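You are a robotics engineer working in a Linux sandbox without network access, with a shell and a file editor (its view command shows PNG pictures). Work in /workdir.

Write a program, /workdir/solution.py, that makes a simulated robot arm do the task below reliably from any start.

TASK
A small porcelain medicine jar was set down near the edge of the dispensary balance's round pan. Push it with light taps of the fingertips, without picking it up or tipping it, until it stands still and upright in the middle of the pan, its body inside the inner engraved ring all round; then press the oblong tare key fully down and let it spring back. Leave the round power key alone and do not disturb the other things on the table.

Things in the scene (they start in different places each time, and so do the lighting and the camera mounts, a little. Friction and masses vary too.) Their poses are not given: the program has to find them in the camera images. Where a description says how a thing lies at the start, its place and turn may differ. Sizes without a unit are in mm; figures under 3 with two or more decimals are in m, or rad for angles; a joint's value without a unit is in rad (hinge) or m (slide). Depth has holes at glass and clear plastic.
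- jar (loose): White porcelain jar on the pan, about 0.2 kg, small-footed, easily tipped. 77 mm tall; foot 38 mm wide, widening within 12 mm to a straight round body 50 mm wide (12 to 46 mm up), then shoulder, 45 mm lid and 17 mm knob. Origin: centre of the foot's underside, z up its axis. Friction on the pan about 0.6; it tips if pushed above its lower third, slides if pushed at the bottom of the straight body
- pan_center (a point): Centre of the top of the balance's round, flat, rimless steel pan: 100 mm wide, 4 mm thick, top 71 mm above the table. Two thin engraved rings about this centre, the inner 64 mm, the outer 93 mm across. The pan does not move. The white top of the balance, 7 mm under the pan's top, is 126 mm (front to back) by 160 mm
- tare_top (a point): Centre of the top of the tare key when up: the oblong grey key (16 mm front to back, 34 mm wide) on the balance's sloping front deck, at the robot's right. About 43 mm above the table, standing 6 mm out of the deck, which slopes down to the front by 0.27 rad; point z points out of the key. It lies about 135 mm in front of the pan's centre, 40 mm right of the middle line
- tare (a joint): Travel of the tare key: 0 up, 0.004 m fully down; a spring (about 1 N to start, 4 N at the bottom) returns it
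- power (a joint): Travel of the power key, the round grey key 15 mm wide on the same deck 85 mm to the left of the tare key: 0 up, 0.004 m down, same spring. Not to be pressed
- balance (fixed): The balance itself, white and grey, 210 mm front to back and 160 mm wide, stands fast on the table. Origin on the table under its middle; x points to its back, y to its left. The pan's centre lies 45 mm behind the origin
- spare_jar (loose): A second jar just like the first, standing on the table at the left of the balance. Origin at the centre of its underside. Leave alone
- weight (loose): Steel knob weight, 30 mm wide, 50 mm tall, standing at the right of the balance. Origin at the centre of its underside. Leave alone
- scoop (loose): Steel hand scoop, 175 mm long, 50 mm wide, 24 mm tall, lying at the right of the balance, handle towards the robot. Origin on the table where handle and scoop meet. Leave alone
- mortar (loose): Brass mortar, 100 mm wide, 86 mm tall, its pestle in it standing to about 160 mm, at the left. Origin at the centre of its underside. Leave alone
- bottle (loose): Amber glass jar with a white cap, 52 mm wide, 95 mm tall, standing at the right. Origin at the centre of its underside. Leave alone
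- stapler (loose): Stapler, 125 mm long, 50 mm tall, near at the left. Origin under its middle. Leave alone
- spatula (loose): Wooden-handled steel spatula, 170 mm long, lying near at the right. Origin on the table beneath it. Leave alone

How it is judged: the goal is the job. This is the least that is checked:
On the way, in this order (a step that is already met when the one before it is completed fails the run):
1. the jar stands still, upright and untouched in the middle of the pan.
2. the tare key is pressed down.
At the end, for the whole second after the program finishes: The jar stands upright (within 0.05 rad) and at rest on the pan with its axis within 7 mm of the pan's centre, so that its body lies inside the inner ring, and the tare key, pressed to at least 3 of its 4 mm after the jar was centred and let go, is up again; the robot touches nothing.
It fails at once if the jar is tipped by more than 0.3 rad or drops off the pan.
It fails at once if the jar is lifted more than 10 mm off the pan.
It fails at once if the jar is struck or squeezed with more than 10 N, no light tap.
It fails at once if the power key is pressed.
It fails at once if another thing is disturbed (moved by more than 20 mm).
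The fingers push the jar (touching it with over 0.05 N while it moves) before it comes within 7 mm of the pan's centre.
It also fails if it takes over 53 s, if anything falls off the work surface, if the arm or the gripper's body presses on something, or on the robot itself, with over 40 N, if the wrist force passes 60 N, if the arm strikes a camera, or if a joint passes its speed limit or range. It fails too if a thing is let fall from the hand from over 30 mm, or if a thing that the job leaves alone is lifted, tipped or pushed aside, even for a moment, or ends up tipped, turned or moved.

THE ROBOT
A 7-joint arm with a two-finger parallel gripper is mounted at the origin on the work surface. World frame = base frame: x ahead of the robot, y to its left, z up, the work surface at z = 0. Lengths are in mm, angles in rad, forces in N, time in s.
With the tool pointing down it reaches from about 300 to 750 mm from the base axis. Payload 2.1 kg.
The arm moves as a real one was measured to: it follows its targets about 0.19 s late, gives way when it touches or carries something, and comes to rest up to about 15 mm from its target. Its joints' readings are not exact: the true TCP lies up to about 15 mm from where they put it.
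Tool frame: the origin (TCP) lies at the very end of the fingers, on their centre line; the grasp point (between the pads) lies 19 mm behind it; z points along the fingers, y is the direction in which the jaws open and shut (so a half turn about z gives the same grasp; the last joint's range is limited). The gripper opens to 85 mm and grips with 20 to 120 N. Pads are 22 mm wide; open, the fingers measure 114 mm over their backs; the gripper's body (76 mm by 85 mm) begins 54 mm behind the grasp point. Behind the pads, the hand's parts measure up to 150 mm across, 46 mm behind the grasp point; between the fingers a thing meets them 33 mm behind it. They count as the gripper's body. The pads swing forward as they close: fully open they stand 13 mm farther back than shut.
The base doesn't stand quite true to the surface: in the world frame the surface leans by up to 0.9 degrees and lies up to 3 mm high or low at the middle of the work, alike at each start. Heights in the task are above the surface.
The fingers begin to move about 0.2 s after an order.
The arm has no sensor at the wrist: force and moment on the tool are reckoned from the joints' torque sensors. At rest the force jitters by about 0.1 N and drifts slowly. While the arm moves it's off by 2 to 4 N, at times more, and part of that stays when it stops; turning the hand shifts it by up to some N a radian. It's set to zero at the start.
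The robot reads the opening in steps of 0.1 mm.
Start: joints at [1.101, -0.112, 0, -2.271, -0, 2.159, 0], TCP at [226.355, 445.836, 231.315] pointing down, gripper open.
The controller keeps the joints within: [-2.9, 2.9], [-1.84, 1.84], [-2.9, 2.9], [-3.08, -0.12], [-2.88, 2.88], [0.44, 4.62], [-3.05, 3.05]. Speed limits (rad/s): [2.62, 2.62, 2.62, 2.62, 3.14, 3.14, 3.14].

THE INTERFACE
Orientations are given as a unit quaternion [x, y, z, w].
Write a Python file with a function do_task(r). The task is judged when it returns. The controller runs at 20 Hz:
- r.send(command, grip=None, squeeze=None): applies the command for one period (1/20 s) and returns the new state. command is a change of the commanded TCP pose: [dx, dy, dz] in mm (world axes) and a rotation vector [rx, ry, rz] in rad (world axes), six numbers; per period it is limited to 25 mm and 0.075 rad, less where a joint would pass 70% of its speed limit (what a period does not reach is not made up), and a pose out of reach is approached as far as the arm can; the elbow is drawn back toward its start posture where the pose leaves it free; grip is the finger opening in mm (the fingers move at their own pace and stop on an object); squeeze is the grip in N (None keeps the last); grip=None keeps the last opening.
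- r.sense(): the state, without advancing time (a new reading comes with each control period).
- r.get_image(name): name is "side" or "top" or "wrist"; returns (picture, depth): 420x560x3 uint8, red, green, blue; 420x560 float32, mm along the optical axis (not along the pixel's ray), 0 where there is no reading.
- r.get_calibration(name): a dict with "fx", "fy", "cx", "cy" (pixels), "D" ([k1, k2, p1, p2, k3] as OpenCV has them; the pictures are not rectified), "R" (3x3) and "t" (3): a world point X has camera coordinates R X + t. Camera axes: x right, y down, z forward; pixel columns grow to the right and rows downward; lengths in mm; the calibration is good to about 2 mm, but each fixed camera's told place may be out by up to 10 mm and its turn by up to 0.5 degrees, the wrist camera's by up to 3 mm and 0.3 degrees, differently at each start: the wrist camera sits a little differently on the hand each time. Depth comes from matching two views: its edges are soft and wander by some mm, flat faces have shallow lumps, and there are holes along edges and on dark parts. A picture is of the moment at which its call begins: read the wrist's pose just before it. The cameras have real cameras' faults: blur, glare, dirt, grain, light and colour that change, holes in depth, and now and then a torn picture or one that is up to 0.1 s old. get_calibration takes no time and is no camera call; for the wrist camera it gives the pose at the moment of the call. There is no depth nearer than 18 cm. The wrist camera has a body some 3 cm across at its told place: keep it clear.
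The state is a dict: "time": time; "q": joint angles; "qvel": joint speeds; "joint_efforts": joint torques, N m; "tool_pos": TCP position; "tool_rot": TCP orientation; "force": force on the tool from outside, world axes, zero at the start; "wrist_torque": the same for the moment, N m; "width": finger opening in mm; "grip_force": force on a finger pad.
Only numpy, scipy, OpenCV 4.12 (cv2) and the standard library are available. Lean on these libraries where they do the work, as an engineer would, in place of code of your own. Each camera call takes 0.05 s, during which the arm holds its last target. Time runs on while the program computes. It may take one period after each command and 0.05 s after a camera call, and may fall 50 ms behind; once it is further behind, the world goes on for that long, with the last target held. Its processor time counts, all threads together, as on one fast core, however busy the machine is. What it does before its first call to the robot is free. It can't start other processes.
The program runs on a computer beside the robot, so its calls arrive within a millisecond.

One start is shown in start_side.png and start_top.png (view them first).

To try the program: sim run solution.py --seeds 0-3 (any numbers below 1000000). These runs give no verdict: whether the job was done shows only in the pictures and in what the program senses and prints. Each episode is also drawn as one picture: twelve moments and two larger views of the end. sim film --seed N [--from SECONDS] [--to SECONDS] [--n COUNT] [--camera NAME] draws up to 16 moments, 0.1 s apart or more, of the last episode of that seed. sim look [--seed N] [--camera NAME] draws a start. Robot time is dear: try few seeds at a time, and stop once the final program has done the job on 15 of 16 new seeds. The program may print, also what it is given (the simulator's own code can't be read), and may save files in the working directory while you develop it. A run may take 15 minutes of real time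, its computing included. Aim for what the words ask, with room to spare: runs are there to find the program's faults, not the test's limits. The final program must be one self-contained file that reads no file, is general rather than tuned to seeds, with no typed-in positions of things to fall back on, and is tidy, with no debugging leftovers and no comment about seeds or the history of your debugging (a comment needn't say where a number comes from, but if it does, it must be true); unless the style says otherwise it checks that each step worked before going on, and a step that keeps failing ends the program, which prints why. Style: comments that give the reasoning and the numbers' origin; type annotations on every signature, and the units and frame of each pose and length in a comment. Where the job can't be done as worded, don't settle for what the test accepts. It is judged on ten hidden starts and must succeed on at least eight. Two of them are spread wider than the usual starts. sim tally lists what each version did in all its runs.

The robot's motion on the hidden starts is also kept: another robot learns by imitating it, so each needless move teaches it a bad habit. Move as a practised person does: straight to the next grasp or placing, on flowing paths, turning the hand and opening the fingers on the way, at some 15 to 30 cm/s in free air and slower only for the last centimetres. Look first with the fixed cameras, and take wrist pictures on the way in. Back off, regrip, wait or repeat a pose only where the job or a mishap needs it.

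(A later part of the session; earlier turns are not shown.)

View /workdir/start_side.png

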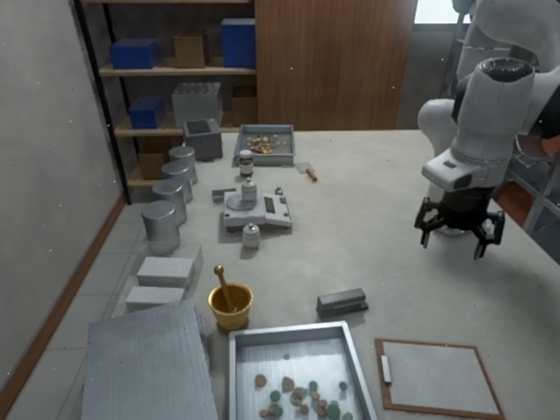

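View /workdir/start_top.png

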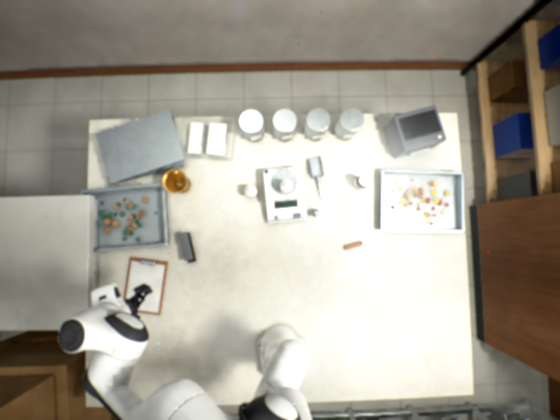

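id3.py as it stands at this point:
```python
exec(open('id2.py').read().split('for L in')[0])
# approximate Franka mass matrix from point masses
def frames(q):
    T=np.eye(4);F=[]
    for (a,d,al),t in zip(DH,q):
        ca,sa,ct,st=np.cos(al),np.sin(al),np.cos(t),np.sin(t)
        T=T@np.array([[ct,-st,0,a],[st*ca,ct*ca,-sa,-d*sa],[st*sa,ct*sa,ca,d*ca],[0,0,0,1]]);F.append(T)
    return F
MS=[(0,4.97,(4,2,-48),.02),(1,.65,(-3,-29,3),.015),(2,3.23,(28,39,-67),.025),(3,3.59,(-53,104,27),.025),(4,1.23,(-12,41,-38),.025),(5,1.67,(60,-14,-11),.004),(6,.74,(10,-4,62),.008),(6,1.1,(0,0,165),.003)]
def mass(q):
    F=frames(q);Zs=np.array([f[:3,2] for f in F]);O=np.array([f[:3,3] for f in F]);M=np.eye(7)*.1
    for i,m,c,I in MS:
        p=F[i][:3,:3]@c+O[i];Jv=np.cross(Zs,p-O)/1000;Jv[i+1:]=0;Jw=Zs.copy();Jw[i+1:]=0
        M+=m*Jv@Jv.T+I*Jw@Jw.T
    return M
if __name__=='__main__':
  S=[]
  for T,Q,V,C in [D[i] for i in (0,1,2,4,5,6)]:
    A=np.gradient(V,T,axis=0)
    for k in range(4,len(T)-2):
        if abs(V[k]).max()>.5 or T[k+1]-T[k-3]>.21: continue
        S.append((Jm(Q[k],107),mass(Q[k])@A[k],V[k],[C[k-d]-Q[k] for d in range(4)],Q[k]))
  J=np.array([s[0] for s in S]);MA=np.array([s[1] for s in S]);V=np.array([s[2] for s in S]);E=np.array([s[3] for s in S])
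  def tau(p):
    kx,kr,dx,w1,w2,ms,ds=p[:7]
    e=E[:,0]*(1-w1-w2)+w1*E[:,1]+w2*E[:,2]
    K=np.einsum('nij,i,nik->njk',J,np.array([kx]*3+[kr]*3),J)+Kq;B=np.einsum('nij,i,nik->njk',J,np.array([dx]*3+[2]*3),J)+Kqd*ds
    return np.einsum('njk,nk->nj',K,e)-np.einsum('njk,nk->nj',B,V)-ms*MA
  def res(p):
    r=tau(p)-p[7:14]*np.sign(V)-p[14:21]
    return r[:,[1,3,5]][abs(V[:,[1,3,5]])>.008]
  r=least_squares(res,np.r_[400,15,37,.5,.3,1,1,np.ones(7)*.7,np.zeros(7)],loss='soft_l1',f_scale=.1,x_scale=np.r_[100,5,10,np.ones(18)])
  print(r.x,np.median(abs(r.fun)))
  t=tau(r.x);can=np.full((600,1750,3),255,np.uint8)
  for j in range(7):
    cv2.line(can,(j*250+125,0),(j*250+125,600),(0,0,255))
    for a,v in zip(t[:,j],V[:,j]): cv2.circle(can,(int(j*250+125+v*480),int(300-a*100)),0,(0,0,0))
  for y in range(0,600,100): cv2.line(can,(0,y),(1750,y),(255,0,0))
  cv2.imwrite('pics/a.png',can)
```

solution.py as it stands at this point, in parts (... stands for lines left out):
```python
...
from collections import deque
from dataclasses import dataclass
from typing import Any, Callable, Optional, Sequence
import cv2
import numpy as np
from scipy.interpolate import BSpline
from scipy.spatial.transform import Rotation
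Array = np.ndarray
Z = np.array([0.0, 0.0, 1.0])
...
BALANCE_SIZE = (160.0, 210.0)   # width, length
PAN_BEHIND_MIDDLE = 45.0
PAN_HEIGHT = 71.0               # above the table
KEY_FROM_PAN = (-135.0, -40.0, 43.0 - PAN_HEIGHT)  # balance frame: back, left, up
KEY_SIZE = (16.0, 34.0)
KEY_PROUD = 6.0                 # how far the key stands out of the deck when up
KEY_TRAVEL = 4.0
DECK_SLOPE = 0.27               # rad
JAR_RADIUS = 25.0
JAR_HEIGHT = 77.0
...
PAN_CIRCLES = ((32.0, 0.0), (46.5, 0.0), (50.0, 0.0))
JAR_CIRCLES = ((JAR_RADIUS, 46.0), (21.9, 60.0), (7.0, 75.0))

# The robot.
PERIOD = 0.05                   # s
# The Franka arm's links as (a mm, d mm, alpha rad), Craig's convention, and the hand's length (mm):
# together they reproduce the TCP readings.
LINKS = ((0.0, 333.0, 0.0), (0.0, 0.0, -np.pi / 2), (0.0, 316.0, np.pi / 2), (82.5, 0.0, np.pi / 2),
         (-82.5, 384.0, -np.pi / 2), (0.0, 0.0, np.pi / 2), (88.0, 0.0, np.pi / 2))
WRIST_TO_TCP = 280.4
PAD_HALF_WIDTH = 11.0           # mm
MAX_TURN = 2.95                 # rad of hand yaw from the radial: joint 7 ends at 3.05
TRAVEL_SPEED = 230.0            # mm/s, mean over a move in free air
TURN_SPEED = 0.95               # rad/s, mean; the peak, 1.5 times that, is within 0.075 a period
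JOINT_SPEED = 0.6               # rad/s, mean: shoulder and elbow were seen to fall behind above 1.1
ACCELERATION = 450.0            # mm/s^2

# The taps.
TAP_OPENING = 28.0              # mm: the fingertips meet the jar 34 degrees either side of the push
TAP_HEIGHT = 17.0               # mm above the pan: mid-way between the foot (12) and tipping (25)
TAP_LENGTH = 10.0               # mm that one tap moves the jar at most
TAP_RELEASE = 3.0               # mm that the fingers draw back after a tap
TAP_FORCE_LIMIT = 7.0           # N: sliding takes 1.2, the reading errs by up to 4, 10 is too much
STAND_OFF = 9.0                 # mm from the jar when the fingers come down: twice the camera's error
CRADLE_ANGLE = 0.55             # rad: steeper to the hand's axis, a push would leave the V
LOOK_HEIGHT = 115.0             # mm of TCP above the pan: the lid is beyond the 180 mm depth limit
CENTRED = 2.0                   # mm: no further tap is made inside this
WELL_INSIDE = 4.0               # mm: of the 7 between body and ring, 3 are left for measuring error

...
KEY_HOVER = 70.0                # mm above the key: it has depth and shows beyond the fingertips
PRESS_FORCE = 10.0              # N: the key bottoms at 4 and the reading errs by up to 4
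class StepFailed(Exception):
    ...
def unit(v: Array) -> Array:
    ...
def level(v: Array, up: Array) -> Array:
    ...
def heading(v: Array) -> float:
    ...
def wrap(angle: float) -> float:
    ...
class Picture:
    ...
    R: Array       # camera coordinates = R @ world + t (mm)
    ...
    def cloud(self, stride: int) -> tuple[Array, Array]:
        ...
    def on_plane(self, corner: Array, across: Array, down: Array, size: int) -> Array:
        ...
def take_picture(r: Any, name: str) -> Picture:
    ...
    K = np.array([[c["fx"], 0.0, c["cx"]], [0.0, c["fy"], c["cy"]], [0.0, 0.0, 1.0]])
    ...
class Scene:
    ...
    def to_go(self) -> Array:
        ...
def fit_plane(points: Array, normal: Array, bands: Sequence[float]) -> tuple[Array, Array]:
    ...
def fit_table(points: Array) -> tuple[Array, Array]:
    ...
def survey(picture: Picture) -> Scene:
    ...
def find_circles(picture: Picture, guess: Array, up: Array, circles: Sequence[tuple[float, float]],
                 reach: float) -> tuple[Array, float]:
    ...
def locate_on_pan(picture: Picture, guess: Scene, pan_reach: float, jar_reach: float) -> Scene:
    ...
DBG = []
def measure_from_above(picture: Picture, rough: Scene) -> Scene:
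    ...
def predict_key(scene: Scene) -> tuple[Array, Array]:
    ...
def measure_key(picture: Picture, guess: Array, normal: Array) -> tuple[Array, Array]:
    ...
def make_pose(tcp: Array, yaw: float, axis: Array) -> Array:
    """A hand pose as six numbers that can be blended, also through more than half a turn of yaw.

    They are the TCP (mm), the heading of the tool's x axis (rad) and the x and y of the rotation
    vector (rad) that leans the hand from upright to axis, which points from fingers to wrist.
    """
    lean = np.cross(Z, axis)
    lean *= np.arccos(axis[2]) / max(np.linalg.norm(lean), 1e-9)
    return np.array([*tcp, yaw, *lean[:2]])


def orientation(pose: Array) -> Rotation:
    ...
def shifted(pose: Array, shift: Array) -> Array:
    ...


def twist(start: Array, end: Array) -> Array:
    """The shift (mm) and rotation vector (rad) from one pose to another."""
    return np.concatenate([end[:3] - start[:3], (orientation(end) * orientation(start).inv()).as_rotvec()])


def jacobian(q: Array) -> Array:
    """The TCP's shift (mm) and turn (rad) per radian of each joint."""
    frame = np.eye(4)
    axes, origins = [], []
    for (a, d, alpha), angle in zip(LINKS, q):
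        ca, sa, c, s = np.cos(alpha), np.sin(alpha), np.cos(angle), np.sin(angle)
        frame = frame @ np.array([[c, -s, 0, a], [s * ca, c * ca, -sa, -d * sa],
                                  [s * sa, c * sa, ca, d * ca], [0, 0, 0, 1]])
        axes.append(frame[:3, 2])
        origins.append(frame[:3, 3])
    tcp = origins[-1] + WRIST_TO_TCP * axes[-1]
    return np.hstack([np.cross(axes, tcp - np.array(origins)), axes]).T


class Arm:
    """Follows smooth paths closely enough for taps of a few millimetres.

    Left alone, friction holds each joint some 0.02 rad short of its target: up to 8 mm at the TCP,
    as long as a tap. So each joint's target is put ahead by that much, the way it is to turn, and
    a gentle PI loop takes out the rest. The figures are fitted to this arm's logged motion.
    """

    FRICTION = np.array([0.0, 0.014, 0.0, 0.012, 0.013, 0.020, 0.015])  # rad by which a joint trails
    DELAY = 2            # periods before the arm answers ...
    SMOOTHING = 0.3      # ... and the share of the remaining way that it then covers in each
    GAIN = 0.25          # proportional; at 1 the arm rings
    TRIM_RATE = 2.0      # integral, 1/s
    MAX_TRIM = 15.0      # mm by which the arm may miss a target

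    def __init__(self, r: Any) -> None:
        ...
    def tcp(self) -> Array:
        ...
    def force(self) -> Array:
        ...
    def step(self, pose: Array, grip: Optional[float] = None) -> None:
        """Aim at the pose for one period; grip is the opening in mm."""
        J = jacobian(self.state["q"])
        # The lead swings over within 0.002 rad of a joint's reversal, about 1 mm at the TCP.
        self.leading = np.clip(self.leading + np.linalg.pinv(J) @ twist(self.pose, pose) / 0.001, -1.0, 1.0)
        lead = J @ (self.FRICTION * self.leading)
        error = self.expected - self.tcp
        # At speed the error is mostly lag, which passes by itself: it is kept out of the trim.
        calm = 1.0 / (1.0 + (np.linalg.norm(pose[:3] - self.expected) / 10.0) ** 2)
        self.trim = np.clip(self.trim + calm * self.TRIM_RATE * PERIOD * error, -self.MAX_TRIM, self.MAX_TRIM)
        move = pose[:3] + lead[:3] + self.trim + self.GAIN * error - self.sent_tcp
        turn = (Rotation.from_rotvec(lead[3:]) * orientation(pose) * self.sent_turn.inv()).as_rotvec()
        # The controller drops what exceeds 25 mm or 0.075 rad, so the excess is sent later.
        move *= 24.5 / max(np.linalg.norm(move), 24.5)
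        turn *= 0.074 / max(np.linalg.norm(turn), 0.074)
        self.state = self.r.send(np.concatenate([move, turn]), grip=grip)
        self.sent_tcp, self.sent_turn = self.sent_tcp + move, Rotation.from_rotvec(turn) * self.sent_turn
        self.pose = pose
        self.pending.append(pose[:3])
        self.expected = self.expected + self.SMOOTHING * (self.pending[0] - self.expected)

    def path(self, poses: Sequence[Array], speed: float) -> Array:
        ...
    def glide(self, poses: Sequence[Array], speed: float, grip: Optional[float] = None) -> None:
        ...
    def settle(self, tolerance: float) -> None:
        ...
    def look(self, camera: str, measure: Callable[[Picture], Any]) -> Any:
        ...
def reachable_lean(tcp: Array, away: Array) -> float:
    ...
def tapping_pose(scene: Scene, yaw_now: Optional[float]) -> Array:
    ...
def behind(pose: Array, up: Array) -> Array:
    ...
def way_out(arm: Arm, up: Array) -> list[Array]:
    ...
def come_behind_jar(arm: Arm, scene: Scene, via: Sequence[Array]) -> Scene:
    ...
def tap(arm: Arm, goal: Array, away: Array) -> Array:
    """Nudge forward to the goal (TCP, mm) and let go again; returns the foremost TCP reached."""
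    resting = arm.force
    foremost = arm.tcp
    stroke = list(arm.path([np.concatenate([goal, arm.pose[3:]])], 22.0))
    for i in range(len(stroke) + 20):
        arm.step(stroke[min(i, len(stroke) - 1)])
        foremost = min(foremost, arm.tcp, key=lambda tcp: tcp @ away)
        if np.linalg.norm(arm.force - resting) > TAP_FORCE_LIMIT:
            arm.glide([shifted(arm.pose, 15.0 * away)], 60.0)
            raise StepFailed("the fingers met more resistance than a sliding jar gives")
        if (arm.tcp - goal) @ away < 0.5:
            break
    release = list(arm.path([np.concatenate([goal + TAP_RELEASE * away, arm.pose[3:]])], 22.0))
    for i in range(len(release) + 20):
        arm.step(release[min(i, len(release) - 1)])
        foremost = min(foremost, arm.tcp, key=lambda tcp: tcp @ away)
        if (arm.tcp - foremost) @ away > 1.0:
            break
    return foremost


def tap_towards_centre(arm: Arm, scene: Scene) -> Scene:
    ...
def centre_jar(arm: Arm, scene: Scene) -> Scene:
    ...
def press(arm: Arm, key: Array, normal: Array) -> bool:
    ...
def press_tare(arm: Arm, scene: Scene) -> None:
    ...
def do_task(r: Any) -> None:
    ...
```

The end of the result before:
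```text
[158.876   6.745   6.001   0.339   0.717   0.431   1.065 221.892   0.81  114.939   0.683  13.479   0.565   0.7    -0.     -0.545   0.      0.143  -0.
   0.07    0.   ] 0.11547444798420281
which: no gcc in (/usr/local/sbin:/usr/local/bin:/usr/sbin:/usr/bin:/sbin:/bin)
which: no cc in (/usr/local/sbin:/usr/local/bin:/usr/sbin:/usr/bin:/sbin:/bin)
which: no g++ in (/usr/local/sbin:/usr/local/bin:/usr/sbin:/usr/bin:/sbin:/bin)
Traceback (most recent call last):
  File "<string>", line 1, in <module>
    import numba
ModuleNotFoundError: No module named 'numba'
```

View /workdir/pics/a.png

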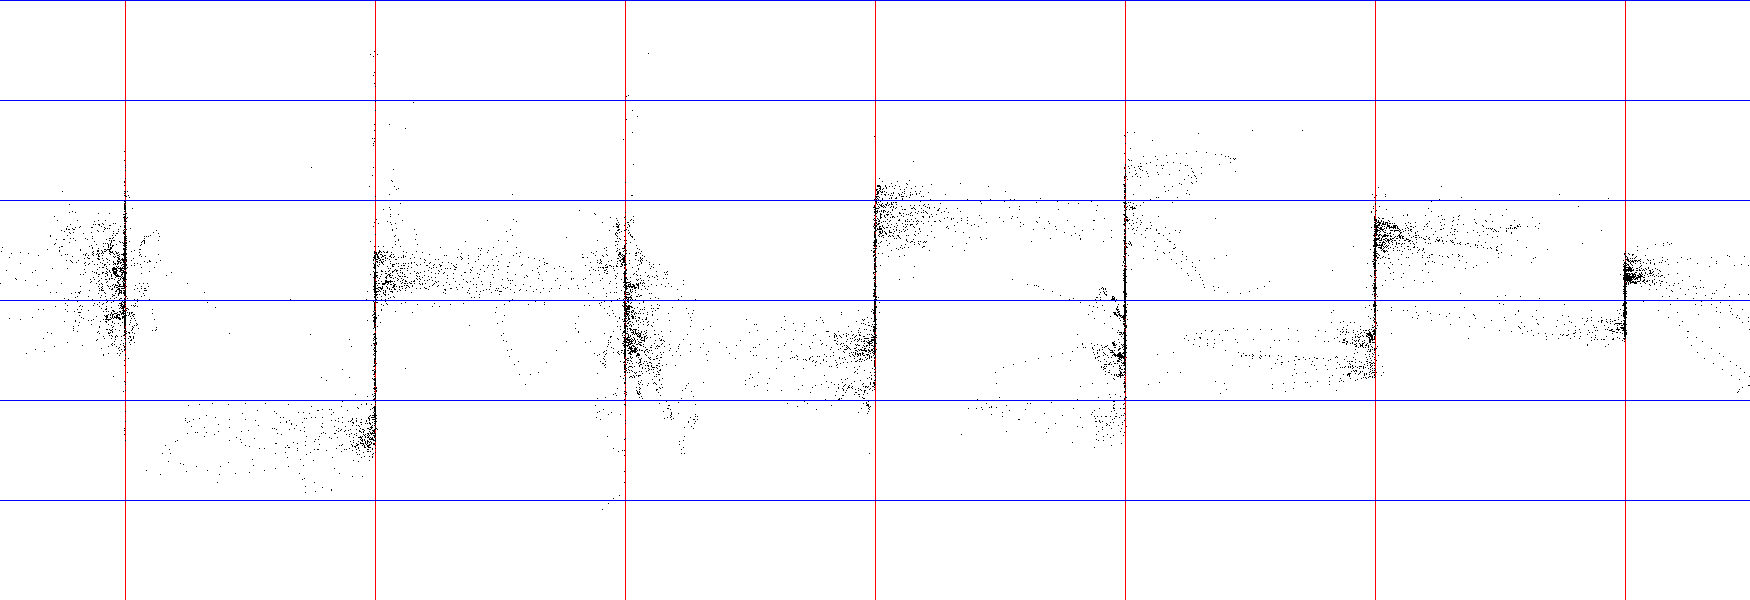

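```bash
cd /workdir; cat > id4.py <<'E'
exec(open('id3.py').read().split("if __name__")[0])
Q0=np.array([1.101,-.112,0,-2.271,0,2.159,0])
def cmdq(C,g):
    q=Q0.copy();out=[]
    for c in C:
        Tc=fk(c);J=jac(q);J[:3]/=1000;Ji=np.linalg.pinv(J); q=q+g*(np.eye(7)-Ji@J)@(Q0-q)
        for i in range(3):
            T=fk(q);e=np.r_[Tc[:3,3]-T[:3,3]+280.4*(Tc[:3,2]-T[:3,2]),Rot.from_matrix(Tc[:3,:3]@T[:3,:3].T).as_rotvec()]
            q=q+np.linalg.pinv(jac(q))@e
        out.append(q)
    return np.array(out)
if __name__=='__main__':
  for g in (.005,.01,.015,.02,.03,.05):
    print(g,[np.abs(cmdq(D[i][3],g)-D[i][1])[:,2].mean().round(3) for i in (0,1,2,4,5,6)])
  for i in (0,2): print(np.c_[D[i][0],D[i][1][:,2],cmdq(D[i][3],.02)[:,2],cmdq(D[i][3],0)[:,2]][::20])
E
python3 id4.py
```

```text
0.005 [np.float64(0.143), np.float64(0.269), np.float64(0.365), np.float64(0.416), np.float64(0.444), np.float64(0.531)]
0.01 [np.float64(0.117), np.float64(0.246), np.float64(0.434), np.float64(0.505), np.float64(0.433), np.float64(0.609)]
0.015 [np.float64(0.103), np.float64(0.235), np.float64(0.479), np.float64(0.63), np.float64(0.429), np.float64(0.663)]
0.02 [np.float64(0.095), np.float64(0.228), np.float64(0.511), np.float64(0.625), np.float64(0.428), np.float64(0.677)]
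0.03 [np.float64(0.086), np.float64(0.221), np.float64(0.549), np.float64(0.633), np.float64(0.425), np.float64(0.691)]
0.05 [np.float64(0.078), np.float64(0.216), np.float64(0.582), np.float64(0.647), np.float64(0.422), np.float64(0.703)]
[[ 0.15  -0.    -0.001 -0.001]
 [ 1.15  -0.141 -0.203 -0.204]
 [ 2.15  -0.293 -0.379 -0.398]
 [ 3.15  -0.262 -0.351 -0.411]
 [ 4.3   -0.208 -0.311 -0.399]
 [ 5.35  -0.176 -0.282 -0.391]
 [ 6.45  -0.158 -0.262 -0.389]
 [ 7.5   -0.146 -0.249 -0.387]
 [ 8.55  -0.137 -0.24  -0.385]
 [ 9.6   -0.134 -0.237 -0.387]
 [10.6   -0.134 -0.24  -0.392]
 [11.65  -0.132 -0.248 -0.409]]
[[ 0.15  -0.    -0.    -0.   ]
 [ 1.15  -0.043 -0.058 -0.058]
 [ 2.15  -0.161 -0.21  -0.217]
 [ 3.15  -0.267 -0.354 -0.369]
 [ 4.15  -0.261 -0.433 -0.417]
 [ 5.15  -0.195 -0.507 -0.425]
 [ 6.3   -0.128 -0.568 -0.404]
 [ 7.35  -0.075 -0.619 -0.371]
 [ 8.45  -0.035 -0.716 -0.372]
 [ 9.5   -0.011 -0.786 -0.373]
 [10.55   0.006 -0.838 -0.375]
 [11.6    0.017 -0.866 -0.373]
 [12.6    0.024 -0.876 -0.369]
 [13.65   0.028 -1.111 -0.425]]
```

```bash
cd /workdir; sed -i 's/def cmdq(C,g):/def cmdq(C,g,W=np.array([0,0,1,0,0,0,0])):/; s/@(Q0-q)/@(W*(Q0-q))/' id4.py; sed -i '/^if __name__==/,$d' id4.py; cat > t2.py <<'E'
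exec(open('id4.py').read())
for W in ([0,0,1,0,0,0,0],[0,0,1,0,1,0,0],[0,1,1,1,1,1,0],[0,1,1,1,0,0,0]):
  for g in (.03,.05,.08):
    print(W,g,np.array([np.abs(cmdq(D[i][3],g,np.array(W))-D[i][1])[:,2].mean() for i in (0,1,2,4,5)]))
E
python3 t2.py
```

```text
[0, 0, 1, 0, 0, 0, 0] 0.03 [0.059 0.071 0.026 0.051 0.094]
[0, 0, 1, 0, 0, 0, 0] 0.05 [0.099 0.036 0.035 0.042 0.069]
[0, 0, 1, 0, 0, 0, 0] 0.08 [0.124 0.042 0.054 0.047 0.066]
[0, 0, 1, 0, 1, 0, 0] 0.03 [0.007 0.012 0.011 0.021 0.018]
[0, 0, 1, 0, 1, 0, 0] 0.05 [0.031 0.047 0.047 0.041 0.041]
[0, 0, 1, 0, 1, 0, 0] 0.08 [0.046 0.068 0.071 0.059 0.057]
[0, 1, 1, 1, 1, 1, 0] 0.03 [0.018 0.034 0.006 0.015 0.02 ]
[0, 1, 1, 1, 1, 1, 0] 0.05 [0.039 0.06  0.04  0.031 0.037]
[0, 1, 1, 1, 1, 1, 0] 0.08 [0.053 0.075 0.063 0.047 0.05 ]
[0, 1, 1, 1, 0, 0, 0] 0.03 [0.066 0.035 0.025 0.05  0.072]
[0, 1, 1, 1, 0, 0, 0] 0.05 [0.099 0.03  0.036 0.043 0.06 ]
[0, 1, 1, 1, 0, 0, 0] 0.08 [0.12  0.045 0.055 0.049 0.064]
```

```bash
cd /workdir; cat > sur.py <<'E'
exec(open('id4.py').read())
W=np.array([0,0,1,0,1,0,0])
class Plant:
    def __init__(s,q,f,bias,kx=400,dx=37,delay=.06,ms=1,ds=1,kq=1):
        s.q=q.copy();s.v=np.zeros(7);s.f=f;s.b=bias;s.kx=kx;s.dx=dx;s.delay=delay;s.hist=[q.copy()]*4;s.ms=ms;s.ds=ds;s.kq=kq
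    def step(s,qc,n=5):
        s.hist=s.hist[1:]+[qc];dt=.05/n;J=Jm(s.q,107);M=mass(s.q)*s.ms
        K=Kq*s.kq+J.T@np.diag([s.kx]*3+[15]*3)@J;B=Kqd*s.ds+J.T@np.diag([s.dx]*3+[2]*3)@J
        A=M/dt+B;dg=np.diag(A)
        for i in range(n):
            u=np.clip(3+(i+.5)/n-.5-s.delay/.05,0,2.999);k=int(u);c=s.hist[k]+(u-k)*(s.hist[k+1]-s.hist[k])
            rhs=M@s.v/dt+K@(c-s.q)-s.b;v=s.v.copy()
            for it in range(8):
                for j in range(7):
                    r=rhs[j]-A[j]@v+dg[j]*v[j];v[j]=(r-min(max(r,-s.f[j]),s.f[j]))/dg[j]
            s.v=v;s.q=s.q+v*dt
def tcp(q): T=fk(q);return T[:3,3]+280.4*T[:3,2]
def replay(i,p,Cq):
    T,Q,V,_=D[i];P=Plant(Q0,p[:7],np.r_[0,p[7],0,p[8],0,p[9],0],*p[10:]);out=[];t=T[0]-.05
    for k in range(len(T)):
        for _ in range(int(round((T[k]-t)/.05))-1):P.step(Cq[k-1])
        P.step(Cq[k]);t=T[k];out.append(P.q)
    return np.array(out)
def fit(i):
    T,Q,V,C=D[i];n=(T<13).sum();D[i]=(T[:n],Q[:n],V[:n],C[:n]);Cq=cmdq(C[:n],.027,W);X=np.array([tcp(q) for q in Q[:n]])
    def res(p):
        q=replay(i,p,Cq);return np.r_[(np.array([tcp(a) for a in q])-X).ravel(),200*(q-Q[:n])[:,[1,3,5]].ravel()]
    r=least_squares(res,np.r_[.8,1.2,.8,1.1,.8,.6,.3,-.8,.3,.1,400,37,.05,1,1,1],x_scale=np.r_[np.ones(10),300,30,.05,1,1,1],diff_step=.02,loss='soft_l1',max_nfev=12)
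    return i,r.x,np.sqrt(np.mean(r.fun**2))
if __name__=='__main__':
    from multiprocessing import Pool
    for o in Pool(4).map(fit,[5,6,4,0]): print(*o)
E
time OMP_NUM_THREADS=1 python3 sur.py
```

```text
5 [  0.353   1.447   1.038   1.158   1.      0.73    0.661  -0.808   0.257  -0.094 389.107  39.951   0.083   1.087   1.371   1.1  ] 0.5252395391993058
6 [  0.449   0.846   0.383   0.682   0.809   0.513   0.286  -0.809   0.453   0.273 261.738  26.548   0.09    0.682   0.912   0.788] 0.4045876001511258
4 [  0.332   0.754   0.366   0.62    0.686   1.267   0.203  -0.751   0.422  -0.576 262.377  25.961   0.093   0.695   0.828   0.667] 0.40592624982939474
0 [  0.052   1.571   0.47    1.124   1.267   0.714   0.653  -0.984   0.316   0.009 491.129  52.074   0.092   1.17    1.437   1.165] 0.21073274652240986

real	0m39.892s
user	2m31.736s
sys	0m0.124s
```

```bash
cd /workdir; python3 - <<'E'
s=open('solution.py').read()
s=s.replace('''    Left alone, friction holds each joint some 0.02 rad short of its target: up to 8 mm at the TCP,
    as long as a tap. So each joint's target is put ahead by that much, the way it is to turn, and
    a gentle PI loop takes out the rest. The figures are fitted to this arm's logged motion.
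''','''    The arm is drawn to its target by springs, and its joints' friction holds it up to 8 mm short,
    as long as a tap. So the target is put ahead by just the stretch that overcomes the friction,
    and a gentle PI loop takes out the rest. The figures come from a model fitted to logged motion.
''')
s=s.replace('''    FRICTION = np.array([0.0, 0.014, 0.0, 0.012, 0.013, 0.020, 0.015])  # rad by which a joint trails
''','''    FRICTION = np.array([0.3, 1.35, 0.3, 1.05, 1.05, 0.7, 0.5])      # N m
    JOINT_SPRINGS = np.diag([44.0, 33.0, 55.0, 27.5, 38.5, 27.5, 11.0])  # N m/rad
    FLANGE_SPRINGS = np.diag([400e-6] * 3 + [15.0] * 3)              # N m/mm^2 (400 N/m), N m/rad
''')
s=s.replace('''def jacobian(q: Array) -> Array:
    """The TCP's shift (mm) and turn (rad) per radian of each joint."""''','''def jacobian(q: Array, along: float = WRIST_TO_TCP) -> Array:
    """Shift (mm) and turn (rad) per radian of each joint, of the point along (mm) the hand's axis."""''')
s=s.replace('''    tcp = origins[-1] + WRIST_TO_TCP * axes[-1]
    return np.hstack([np.cross(axes, tcp - np''','''    point = origins[-1] + along * axes[-1]
    return np.hstack([np.cross(axes, point - np''')
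s=s.replace("WRIST_TO_TCP = 280.4\n","WRIST_TO_FLANGE = 107.0\nWRIST_TO_TCP = 280.4\n")
s=s.replace('''        J = jacobian(self.state["q"])
''','''        J, flange = jacobian(self.state["q"]), jacobian(self.state["q"], WRIST_TO_FLANGE)
''')
s=s.replace('''lead = J @ (self.FRICTION * self.leading)''','''stiffness = self.JOINT_SPRINGS + flange.T @ self.FLANGE_SPRINGS @ flange
        lead = J @ np.linalg.solve(stiffness, self.FRICTION * self.leading)''')
s=s.replace("/ 0.001, -1.0","/ self.SWING, -1.0").replace("    DELAY = 2","    SWING = 0.001\n    DELAY = 2")
open('solution.py','w').write(s)
E
cat > fake.py <<'E'
exec(open('sur.py').read().split('def replay')[0])
import solution as S, sys
class Fake:
    def __init__(s,rng):
        f=np.array([.5,1.35,.6,1.05,1.1,.7,.5])*rng.uniform(.8,1.2,7)
        s.P=Plant(Q0,f,np.r_[0,-1,0,.45,0,rng.normal()*.15,0],400,40,.09,1.03,1.3,1.1);s.qc=Q0.copy();s.t=0;s.log=[]
        s.p=tcp(Q0);s.R=fk(Q0)[:3,:3]
    def sense(s): return dict(time=s.t,q=s.P.q.copy(),qvel=s.P.v.copy(),tool_pos=tcp(s.P.q),tool_rot=Rot.from_matrix(fk(s.P.q)[:3,:3]).as_quat(),force=np.zeros(3))
    def send(s,c,grip=None):
        s.p=s.p+c[:3];s.R=Rot.from_rotvec(c[3:]).as_matrix()@s.R;q=s.qc
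        J=jac(q);J[:3]/=1000;q=q+.027*(np.eye(7)-np.linalg.pinv(J)@J)@(W*(Q0-q))
        for i in range(2):
            q=q+np.linalg.pinv(jac(q))@np.r_[s.p-tcp(q),Rot.from_matrix(s.R@fk(q)[:3,:3].T).as_rotvec()]
        s.qc=q;s.P.step(q);s.t+=.05;s.log.append(tcp(s.P.q));return s.sense()
    def hold(s):
        for _ in range(2): s.P.step(s.qc);s.t+=.05;s.log.append(tcp(s.P.q))
def trial(a):
    seed,par=a
    for k,v in par.items(): setattr(S.Arm if hasattr(S.Arm,k) else S,k,v)
    rng=np.random.default_rng(seed);r=Fake(rng);arm=S.Arm(r)
    az=rng.uniform(-.3,.3);pan=np.r_[rng.uniform(560,690)*np.array([np.cos(az),np.sin(az)]),71];an=seed*2.4;u=np.array([np.cos(an),np.sin(an),0])
    sc=S.Scene(pan,pan+25*u,S.Z,np.array([1.,0,0]))
    arm.glide([S.shifted(S.tapping_pose(sc,None),98*S.Z)],S.TRAVEL_SPEED);t0=r.t;arm.settle(6);ts=r.t-t0;r.hold()
    sc.pan=sc.pan+np.r_[rng.normal(size=2)*10,0];sc.jar=sc.pan+25*u
    ready=S.tapping_pose(sc,arm.pose[3]);away=S.behind(ready,S.Z);side=np.cross(S.Z,away);n=len(r.log)
    arm.glide([S.shifted(ready,85*S.Z+14*away),ready],110);t0=r.t;arm.settle(2);ts2=r.t-t0;r.hold()
    L=np.array(r.log[n:])-ready[:3];low=L[L[:,2]<45];o=[ts,ts2,-L[:,2].min(),-(low@away).min()]
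    c=ready[:3]-9*away;t0=r.t;E=[];n0=len(r.log)
    for st in (8,8,8,3):
        g=c-st*away+side*st*rng.uniform(-.25,.25);g[2]=ready[2];n=len(r.log)
        c=S.tap(arm,g,away);r.hold();L=np.array(r.log[n:])-g;k=np.argmin(L@away);inc=L[:k+1][L[:k+1]@away<st]
        E.append([-(L[k]@away),abs(L[k]@side),abs(inc[:,2]).max() if len(inc) else 0,L[-1]@away-L[k]@away])
    E=np.array(E);trial.path=(np.array(r.log[n0-30:])-ready[:3])@np.array([-away,side,S.Z]).T
    return np.r_[o,(r.t-t0)/4,E[:,0].max(),-E[:,0].min(),E[:,1].max(),E[:,2].max(),E[:,3].mean()]
def sweep(pars,n=16):
    from multiprocessing import Pool
    print('settle1 settle2 dip inward | taptime over under lateral z release')
    for par in pars:
        with Pool(4) as p: R=np.array(p.map(trial,[(i,par) for i in range(n)]))
        print(par);print('   mean',R.mean(0).round(1),'max',R.max(0).round(1))
if __name__=='__main__':
    F=S.Arm.FRICTION
    sweep([{},{'FRICTION':F*0},{'FRICTION':F*.7},{'GAIN':.5},{'GAIN':.5,'TRIM_RATE':3},{'GAIN':0},{'SWING':.0003},{'SWING':.002}])
E
time OMP_NUM_THREADS=1 python3 fake.py
```

```text
settle1 settle2 dip inward | taptime over under lateral z release
/workdir/solution.py:293: RuntimeWarning: invalid value encountered in arccos
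  lean *= np.arccos(axis[2]) / max(np.linalg.norm(lean), 1e-9)
/workdir/solution.py:293: RuntimeWarning: invalid value encountered in arccos
  lean *= np.arccos(axis[2]) / max(np.linalg.norm(lean), 1e-9)
/workdir/solution.py:293: RuntimeWarning: invalid value encountered in arccos
  lean *= np.arccos(axis[2]) / max(np.linalg.norm(lean), 1e-9)
/workdir/solution.py:293: RuntimeWarning: invalid value encountered in arccos
  lean *= np.arccos(axis[2]) / max(np.linalg.norm(lean), 1e-9)
multiprocessing.pool.RemoteTraceback: 
"""
Traceback (most recent call last):
  File "/workdir/fake.py", line 23, in trial
    arm.glide([S.shifted(S.tapping_pose(sc,None),98*S.Z)],S.TRAVEL_SPEED);t0=r.t;arm.settle(6);ts=r.t-t0;r.hold()
    ~~~~~~~~~^^^^^^^^^^^^^^^^^^^^^^^^^^^^^^^^^^^^^^^^^^^^^^^^^^^^^^^^^^^^
  File "/workdir/solution.py", line 412, in glide
    for pose in self.path(poses, speed):
                ~~~~~~~~~^^^^^^^^^^^^^^
  File "/workdir/solution.py", line 400, in path
    motion = twist(start, end)
  File "/workdir/solution.py", line 309, in twist
    return np.concatenate([end[:3] - start[:3], (orientation(end) * orientation(start).inv()).as_rotvec()])
                                                 ~~~~~~~~~~~^^^^^
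  File "/workdir/solution.py", line 299, in orientation
    return Rotation.from_rotvec([*pose[4:], 0.0]) * Rotation.from_euler("xz", [np.pi, pose[3]])
           ~~~~~~~~~~~~~~~~~~~~~~~~~~~~~~~~~~~~~~~^~~~~~~~~~~~~~~~~~~~~~~~~~~~~~~~~~~~~~~~~~~~~
  File "scipy/spatial/transform/_rotation.pyx", line 2692, in scipy.spatial.transform._rotation.Rotation.__mul__
  File "scipy/spatial/transform/_rotation.pyx", line 870, in scipy.spatial.transform._rotation.Rotation.__init__
ValueError: Found zero norm quaternions in `quat`.
"""

The above exception was the direct cause of the following exception:

Traceback (most recent call last):
  File "/workdir/fake.py", line 43, in <module>
    sweep([{},{'FRICTION':F*0},{'FRICTION':F*.7},{'GAIN':.5},{'GAIN':.5,'TRIM_RATE':3},{'GAIN':0},{'SWING':.0003},{'SWING':.002}])
    ~~~~~^^^^^^^^^^^^^^^^^^^^^^^^^^^^^^^^^^^^^^^^^^^^^^^^^^^^^^^^^^^^^^^^^^^^^^^^^^^^^^^^^^^^^^^^^^^^^^^^^^^^^^^^^^^^^^^^^^^^^^^^^
  File "/workdir/fake.py", line 39, in sweep
    with Pool(4) as p: R=np.array(p.map(trial,[(i,par) for i in range(n)]))
                                  ~~~~~^^^^^^^^^^^^^^^^^^^^^^^^^^^^^^^^^^^
ValueError: Found zero norm quaternions in `quat`.

real	0m0.395s
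user	0m0.339s
sys	0m0.063s
```

```bash
cd /workdir; python3 - <<'E'
s=open('solution.py').read()
s=s.replace('''    lean = np.cross(Z, axis)
    lean *= np.arccos(axis[2]) / max(np.linalg.norm(lean), 1e-9)
''','''    lean = Rotation.align_vectors(axis, Z)[0].as_rotvec()
''')
open('solution.py','w').write(s)
E
time OMP_NUM_THREADS=1 python3 fake.py
```

```text
settle1 settle2 dip inward | taptime over under lateral z release
multiprocessing.pool.RemoteTraceback: 
"""
Traceback (most recent call last):
  File "/workdir/fake.py", line 26, in trial
    arm.glide([S.shifted(ready,85*S.Z+14*away),ready],110);t0=r.t;arm.settle(2);ts2=r.t-t0;r.hold()
                                                                  ~~~~~~~~~~^^^
  File "/workdir/solution.py", line 422, in settle
    raise StepFailed("the hand does not reach its target")
solution.StepFailed: the hand does not reach its target
"""

The above exception was the direct cause of the following exception:

Traceback (most recent call last):
  File "/workdir/fake.py", line 43, in <module>
    sweep([{},{'FRICTION':F*0},{'FRICTION':F*.7},{'GAIN':.5},{'GAIN':.5,'TRIM_RATE':3},{'GAIN':0},{'SWING':.0003},{'SWING':.002}])
    ~~~~~^^^^^^^^^^^^^^^^^^^^^^^^^^^^^^^^^^^^^^^^^^^^^^^^^^^^^^^^^^^^^^^^^^^^^^^^^^^^^^^^^^^^^^^^^^^^^^^^^^^^^^^^^^^^^^^^^^^^^^^^^
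  File "/workdir/fake.py", line 39, in sweep
    with Pool(4) as p: R=np.array(p.map(trial,[(i,par) for i in range(n)]))
                                  ~~~~~^^^^^^^^^^^^^^^^^^^^^^^^^^^^^^^^^^^
solution.StepFailed: the hand does not reach its target

real	0m2.475s
user	0m8.458s
sys	0m0.081s
```

```bash
cd /workdir; cat > t3.py <<'E'
from fake import *
o=S.Arm.settle
def st(self,tol):
    print('  ',self.pose,self.state['q'],self.tcp-self.pose[:3]); o(self,tol)
S.Arm.settle=st
for i in range(16):
    try: print(i,trial((i,{})))
    except S.StepFailed as e: print(i,e)
E
OMP_NUM_THREADS=1 python3 t3.py
```

```text
   [746.959  17.838 184.683  -0.      0.      0.12 ] [ 0.135  0.928 -0.236 -0.832  0.203  1.614 -0.042] [-2.226  4.687 -1.566]
   [740.698  18.251  86.465  -0.      0.      0.14 ] [ 0.084  0.967 -0.123 -0.977  0.132  1.795 -0.029] [0.654 1.406 6.681]
0 [ 0.3    0.3    1.164  1.314  1.088  1.525 -0.672  0.463  1.487  2.981]
   [515.193  60.864 182.96    2.4    -0.189  -0.206] [ 0.623 -0.102 -0.426 -2.441 -0.426  2.469 -1.858] [-5.583  3.87  -0.872]
   [515.477  66.332  84.96    2.4    -0.189  -0.206] [ 0.459  0.117 -0.284 -2.477 -0.476  2.717 -1.799] [-3.639  0.329  5.045]
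1 [ 0.5    0.65   3.049 -0.639  1.05   0.884 -0.666  1.658  2.407  2.67 ]
   [ 645.304 -151.919  182.96    -1.483    0.279    0.024] [-0.009  0.53  -0.391 -1.553  0.466  1.884  0.926] [-3.518  1.774 -1.746]
   [ 655.08  -155.024   84.96    -1.483    0.279    0.024] [-0.228  0.648 -0.122 -1.566  0.407  2.058  0.944] [-1.746  2.312  6.198]
2 [ 0.85   1.25   0.723  2.752  1.013  2.69  -0.341  2.21   4.061  5.053]
   [608.809 132.445 182.96    0.917  -0.222   0.17 ] [ 0.516  0.481 -0.281 -1.595 -0.039  1.837 -0.65 ] [-5.512  0.941 -2.218]
   [611.067 128.918  84.96    0.917  -0.222   0.17 ] [ 0.431  0.607 -0.195 -1.628 -0.039  2.001 -0.628] [-0.096  3.221  3.925]
3 [ 0.5    1.2    2.961  0.372  1.025  1.71  -0.979  2.525  7.62   2.799]
   [550.216 133.852 182.96    3.173   0.009  -0.28 ] [ 0.737 -0.013 -0.48  -2.39  -0.139  2.642 -2.761] [-4.603  2.667 -0.789]
   [552.611 148.67   84.96    3.196   0.015  -0.28 ] [ 0.564  0.206 -0.282 -2.413 -0.042  2.882 -2.862] [-3.821 -0.535  6.014]
4 [0.5   0.45  1.799 1.625 1.113 0.896 0.013 0.424 2.953 3.076]
   [ 720.146 -219.729  184.683   -0.566    0.064    0.101] [-0.201  0.98  -0.26  -0.74   0.27   1.572  0.188] [-0.017  5.649 -0.78 ]
   [ 722.874 -232.062   86.683   -0.566    0.064    0.101] [-42.406   0.31  -11.302 -10.162   6.766   8.725  14.211] [-383.646   31.581  146.465]
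5 the hand does not reach its target
   [555.672 125.099 182.96    1.834  -0.27   -0.073] [ 0.628  0.161 -0.305 -2.09  -0.277  2.202 -1.32 ] [-5.948  3.311 -1.53 ]
   [558.571 130.612  84.96    1.834  -0.27   -0.073] [ 0.557  0.332 -0.24  -2.114 -0.3    2.389 -1.278] [-2.123 -0.382  5.07 ]
6 [ 0.5    1.15   2.333  0.649  1.013  1.97  -0.189  1.64   2.306  3.521]
   [580.921  52.129 182.96   -2.05    0.249  -0.129] [ 0.315  0.109 -0.304 -2.187  0.402  2.381  1.755] [-3.797  1.108 -0.721]
   [585.819  55.698  84.96   -2.05    0.249  -0.129] [ 0.158  0.286 -0.122 -2.206  0.522  2.563  1.659] [-4.875 -0.343  4.705]
7 [ 0.5    0.5    1.939  1.488  1.075  1.529 -1.146  0.819  1.549  4.279]
   [ 666.358 -122.978  182.96     0.35    -0.096    0.263] [ 0.093  0.73  -0.341 -1.199  0.089  1.648 -0.576] [-4.368  2.299 -1.286]
   [ 674.033 -123.508   84.96     0.35    -0.096    0.263] [-0.004  0.854 -0.204 -1.197  0.05   1.791 -0.522] [2.855 3.04  4.251]
8 [ 0.5    1.3    3.192 -0.423  1.1    1.609 -0.339  3.408  6.549  2.223]
   [ 533.201 -144.888  182.96     2.666   -0.128   -0.249] [ 0.524 -0.066 -0.778 -2.434 -0.22   2.645 -2.727] [-3.481  3.075 -1.774]
   [ 512.634 -131.259   84.96     2.679   -0.125   -0.251] [ 0.23   0.114 -0.461 -2.559 -0.067  2.929 -2.837] [-4.659  2.598  4.506]
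9 [ 0.45   0.5    2.148  1.882  1.15   0.74  -0.208  0.59   2.533  2.503]
   [711.409 -89.699 182.96   -1.133   0.254   0.119] [-0.047  0.808 -0.275 -1.063  0.432  1.646  0.793] [-1.068  4.953 -1.042]
   [703.86  -97.847  84.96   -1.133   0.254   0.119] [-0.154  0.854 -0.103 -1.202  0.337  1.862  0.786] [2.109 1.911 3.608]
10 [ 0.25   0.9    2.719  1.622  1.05   1.33  -1.111  0.848  5.319  3.678]
   [637.312 232.613 182.96    1.267  -0.267   0.084] [ 0.591  0.634 -0.221 -1.347 -0.074  1.787 -0.843] [-4.858  0.794 -1.799]
   [652.977 231.649  84.96    1.267  -0.267   0.084] [ 0.529  0.797 -0.162 -1.304 -0.086  1.905 -0.818] [-1.401  2.073  3.852]
11 [ 0.45   1.15   2.49   0.244  1.013  1.678 -1.162  2.487  6.107  3.572]
   [596.191 125.427 182.96   -2.616   0.141  -0.242] [ 0.383  0.112 -0.195 -2.23   0.21   2.598  2.614] [-1.59   0.254 -0.45 ]
   [595.971 130.386  84.96   -2.616   0.141  -0.242] [ 0.284  0.289 -0.067 -2.265  0.304  2.81   2.564] [-2.594 -0.59   5.382]
12 [0.2   1.5   2.225 2.556 1.288 0.588 0.133 1.009 4.696 2.477]
   [731.351 153.659 184.465  -0.216   0.03    0.137] [ 0.278  0.947 -0.201 -0.793  0.232  1.588  0.342] [-2.841  4.321 -1.128]
   [735.7   150.085  86.683  -0.216   0.026   0.117] [ 0.231  0.982 -0.095 -0.958  0.148  1.824  0.353] [1.99  1.078 4.572]
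13 [ 0.3    0.65   2.418  0.234  1.15   1.469 -0.547  0.969  1.436  2.478]
   [596.722  40.891 182.96    2.184  -0.229  -0.161] [ 0.524  0.154 -0.382 -2.14  -0.28   2.386 -1.819] [-5.772  1.624 -1.403]
   [623.245  32.121  84.96    2.184  -0.229  -0.161] [ 0.395  0.377 -0.287 -2.098 -0.265  2.571 -1.84 ] [-6.664  0.455  4.116]
14 [ 0.5    0.55   2.401 -0.841  1.013  1.64  -1.001  1.929  1.058  3.577]
   [678.289 -82.463 182.96   -1.699   0.278  -0.036] [ 0.081  0.515 -0.362 -1.585  0.493  1.984  1.217] [-5.237  1.851 -1.129]
   [672.333 -61.522  84.96   -1.699   0.278  -0.036] [-0.079  0.586 -0.121 -1.692  0.469  2.212  1.238] [-1.054  2.169  4.793]
15 [0.5   1.1   2.406 2.616 1.163 1.785 0.276 2.605 5.446 3.373]
```

```bash
cd /workdir; python3 - <<'E'
s=open('fake.py').read()
s=s.replace("rng.uniform(560,690)","rng.uniform(560,675)").replace("def trial(a):","def trial(a):\n    try: return trial_(a)\n    except Exception: return np.full(10,np.nan)\ndef trial_(a):").replace("R.mean(0).round(1)","np.nanmean(R,0).round(1)").replace("R.max(0).round(1))","np.nanmax(R,0).round(1),np.isnan(R[:,0]).sum())")
s=s[:s.index("    sweep([{}")]+"    M=np.array([0,1,0,1,1,1,1])\n    sweep(eval(sys.argv[1]))\n"
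open('fake.py','w').write(s)
E
time OMP_NUM_THREADS=1 python3 fake.py "[{},{'FRICTION':F*0},{'FRICTION':F*.7},{'FRICTION':F*M},{'FRICTION':F*M*.7},{'FRICTION':F*M*.7,'GAIN':.5},{'FRICTION':F*M*.7,'GAIN':.5,'TRIM_RATE':3},{'FRICTION':F*M*.7,'SWING':.0003},{'FRICTION':F*M*.7,'SWING':.003},{'FRICTION':F*M,'SWING':.003}]"
```

```text
settle1 settle2 dip inward | taptime over under lateral z release
{}
   mean [ 0.5  1.   2.3  1.2  1.1  1.5 -0.5  1.4  3.8  3.2] max [0.9 1.5 3.3 2.9 1.3 2.7 0.3 3.5 7.6 4.9] 0
{'FRICTION': array([0., 0., 0., 0., 0., 0., 0.])}
   mean [0.5 0.6 1.4 0.7 1.7 1.1 0.3 0.9 2.9 1.9] max [0.8 1.5 4.9 2.2 2.7 1.7 1.1 2.3 5.2 3.8] 0
{'FRICTION': array([0.21 , 0.945, 0.21 , 0.735, 0.735, 0.49 , 0.35 ])}
   mean [ 0.4  0.6  2.1  0.8  1.2  1.3 -0.2  1.1  2.4  2.6] max [0.5 1.3 3.3 2.8 2.1 2.6 0.5 2.1 3.8 4.4] 0
{'FRICTION': array([0.  , 1.35, 0.  , 1.05, 1.05, 0.7 , 0.5 ])}
   mean [ 0.5  1.   2.3  0.9  1.1  1.3 -0.4  1.2  3.7  2.9] max [0.9 1.5 3.3 2.4 1.3 1.9 0.3 2.4 7.5 4.1] 0
{'FRICTION': array([0.   , 0.945, 0.   , 0.735, 0.735, 0.49 , 0.35 ])}
   mean [ 0.5  0.5  1.9  0.6  1.2  1.2 -0.1  0.9  1.9  2.3] max [0.9 0.8 3.5 2.1 1.9 2.6 0.5 1.6 3.  3.6] 0
{'FRICTION': array([0.   , 0.945, 0.   , 0.735, 0.735, 0.49 , 0.35 ]), 'GAIN': 0.5}
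   mean [ 0.4  0.4  1.4  0.6  1.2  1.1 -0.1  0.9  1.6  2.4] max [0.5 0.8 3.1 2.  1.8 2.6 0.5 1.5 2.6 3.8] 0
{'FRICTION': array([0.   , 0.945, 0.   , 0.735, 0.735, 0.49 , 0.35 ]), 'GAIN': 0.5, 'TRIM_RATE': 3}
   mean [ 0.4  0.5  1.   0.9  1.1  1.2 -0.1  1.1  1.8  2.7] max [0.5 0.9 2.5 2.1 1.4 2.1 0.4 2.2 3.1 4.3] 0
{'FRICTION': array([0.   , 0.945, 0.   , 0.735, 0.735, 0.49 , 0.35 ]), 'SWING': 0.0003}
   mean [ 0.4  0.5  1.8  0.7  1.2  1.2 -0.2  1.1  1.8  2.5] max [0.9 0.8 3.5 2.1 1.9 3.  0.4 1.9 2.8 4.7] 0
{'FRICTION': array([0.   , 0.945, 0.   , 0.735, 0.735, 0.49 , 0.35 ]), 'SWING': 0.003}
   mean [ 0.5  0.6  2.   0.5  1.2  1.2 -0.1  1.1  2.3  2.2] max [0.9 1.4 3.8 2.1 2.  1.6 0.5 2.2 4.1 3.3] 0
{'FRICTION': array([0.  , 1.35, 0.  , 1.05, 1.05, 0.7 , 0.5 ]), 'SWING': 0.003}
   mean [ 0.5  1.   2.4  0.8  1.1  1.4 -0.5  1.2  3.9  2.8] max [0.9 1.5 3.7 2.6 1.3 2.5 0.2 2.9 7.3 3.7] 0

real	0m23.380s
user	1m28.582s
sys	0m0.457s
```

```bash
cd /workdir; python3 - <<'E'
s=open('solution.py').read()
s=s.replace("np.array([0.3, 1.35, 0.3, 1.05, 1.05, 0.7, 0.5])      # N m","0.7 * np.array([0.0, 1.35, 0.0, 1.05, 1.05, 0.7, 0.5])  # N m")
s=s.replace("GAIN = 0.25 ","GAIN = 0.5  ").replace("if (arm.tcp - goal) @ away < 0.5:","if (arm.tcp - goal) @ away < COAST:").replace("TAP_FORCE_LIMIT = ","COAST = 1.0\nTAP_FORCE_LIMIT = ",1)
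open('solution.py','w').write(s)
E
OMP_NUM_THREADS=1 python3 fake.py "[{},{'COAST':1.5},{'COAST':2},{'TRIM_RATE':1.3},{'TRIM_RATE':1.3,'GAIN':.7},{'SMOOTHING':.25},{'SMOOTHING':.22,'DELAY':3},{'SMOOTHING':.3,'DELAY':3},{'SMOOTHING':.4,'DELAY':4}]"
```

```text
settle1 settle2 dip inward | taptime over under lateral z release
{}
   mean [0.4 0.4 1.4 0.6 1.1 1.  0.  1.  1.5 2.5] max [0.5 0.8 3.1 2.  1.4 2.4 0.7 1.7 2.6 3.8] 0
{'COAST': 1.5}
   mean [0.4 0.4 1.4 0.6 1.1 0.9 0.  1.  1.5 2.5] max [0.5 0.8 3.1 2.  1.4 2.4 0.7 1.8 2.5 3.9] 0
{'COAST': 2}
   mean [0.4 0.4 1.4 0.6 1.1 0.8 0.1 1.1 1.5 2.5] max [0.5 0.8 3.1 2.  1.4 2.3 0.9 2.  2.5 3.9] 0
{'TRIM_RATE': 1.3}
   mean [0.4 0.5 1.9 0.3 1.1 0.8 0.  1.  1.5 2.3] max [0.5 1.5 3.4 2.3 1.5 2.2 0.8 1.8 2.4 3.7] 0
{'TRIM_RATE': 1.3, 'GAIN': 0.7}
   mean [0.4 0.5 1.6 0.3 1.1 0.8 0.  0.9 1.4 2.4] max [0.5 1.5 2.4 2.2 1.4 1.7 0.8 1.6 2.4 3.9] 0
{'SMOOTHING': 0.25}
   mean [0.4 0.4 0.3 0.2 1.2 0.6 0.4 0.9 1.5 2.3] max [0.5 0.8 1.6 2.  1.9 2.1 1.  1.6 2.6 3.9] 0
{'SMOOTHING': 0.22, 'DELAY': 3}
   mean [ 0.4  0.9 -1.1  0.3  1.4 -0.2  0.7  0.9  1.4  1.8] max [0.5 1.5 0.1 2.3 2.1 0.6 1.  2.3 2.7 3.1] 0
{'SMOOTHING': 0.3, 'DELAY': 3}
   mean [0.4 0.4 0.2 0.2 1.3 0.4 0.5 0.8 1.4 2. ] max [0.5 0.8 1.  1.9 2.  1.7 0.9 1.7 2.6 3.4] 0
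{'SMOOTHING': 0.4, 'DELAY': 4}
   mean [0.4 0.4 0.3 0.2 1.3 0.3 0.5 0.8 1.3 1.9] max [0.5 0.8 1.  1.9 2.  1.4 0.9 1.7 2.5 3.1] 0
```

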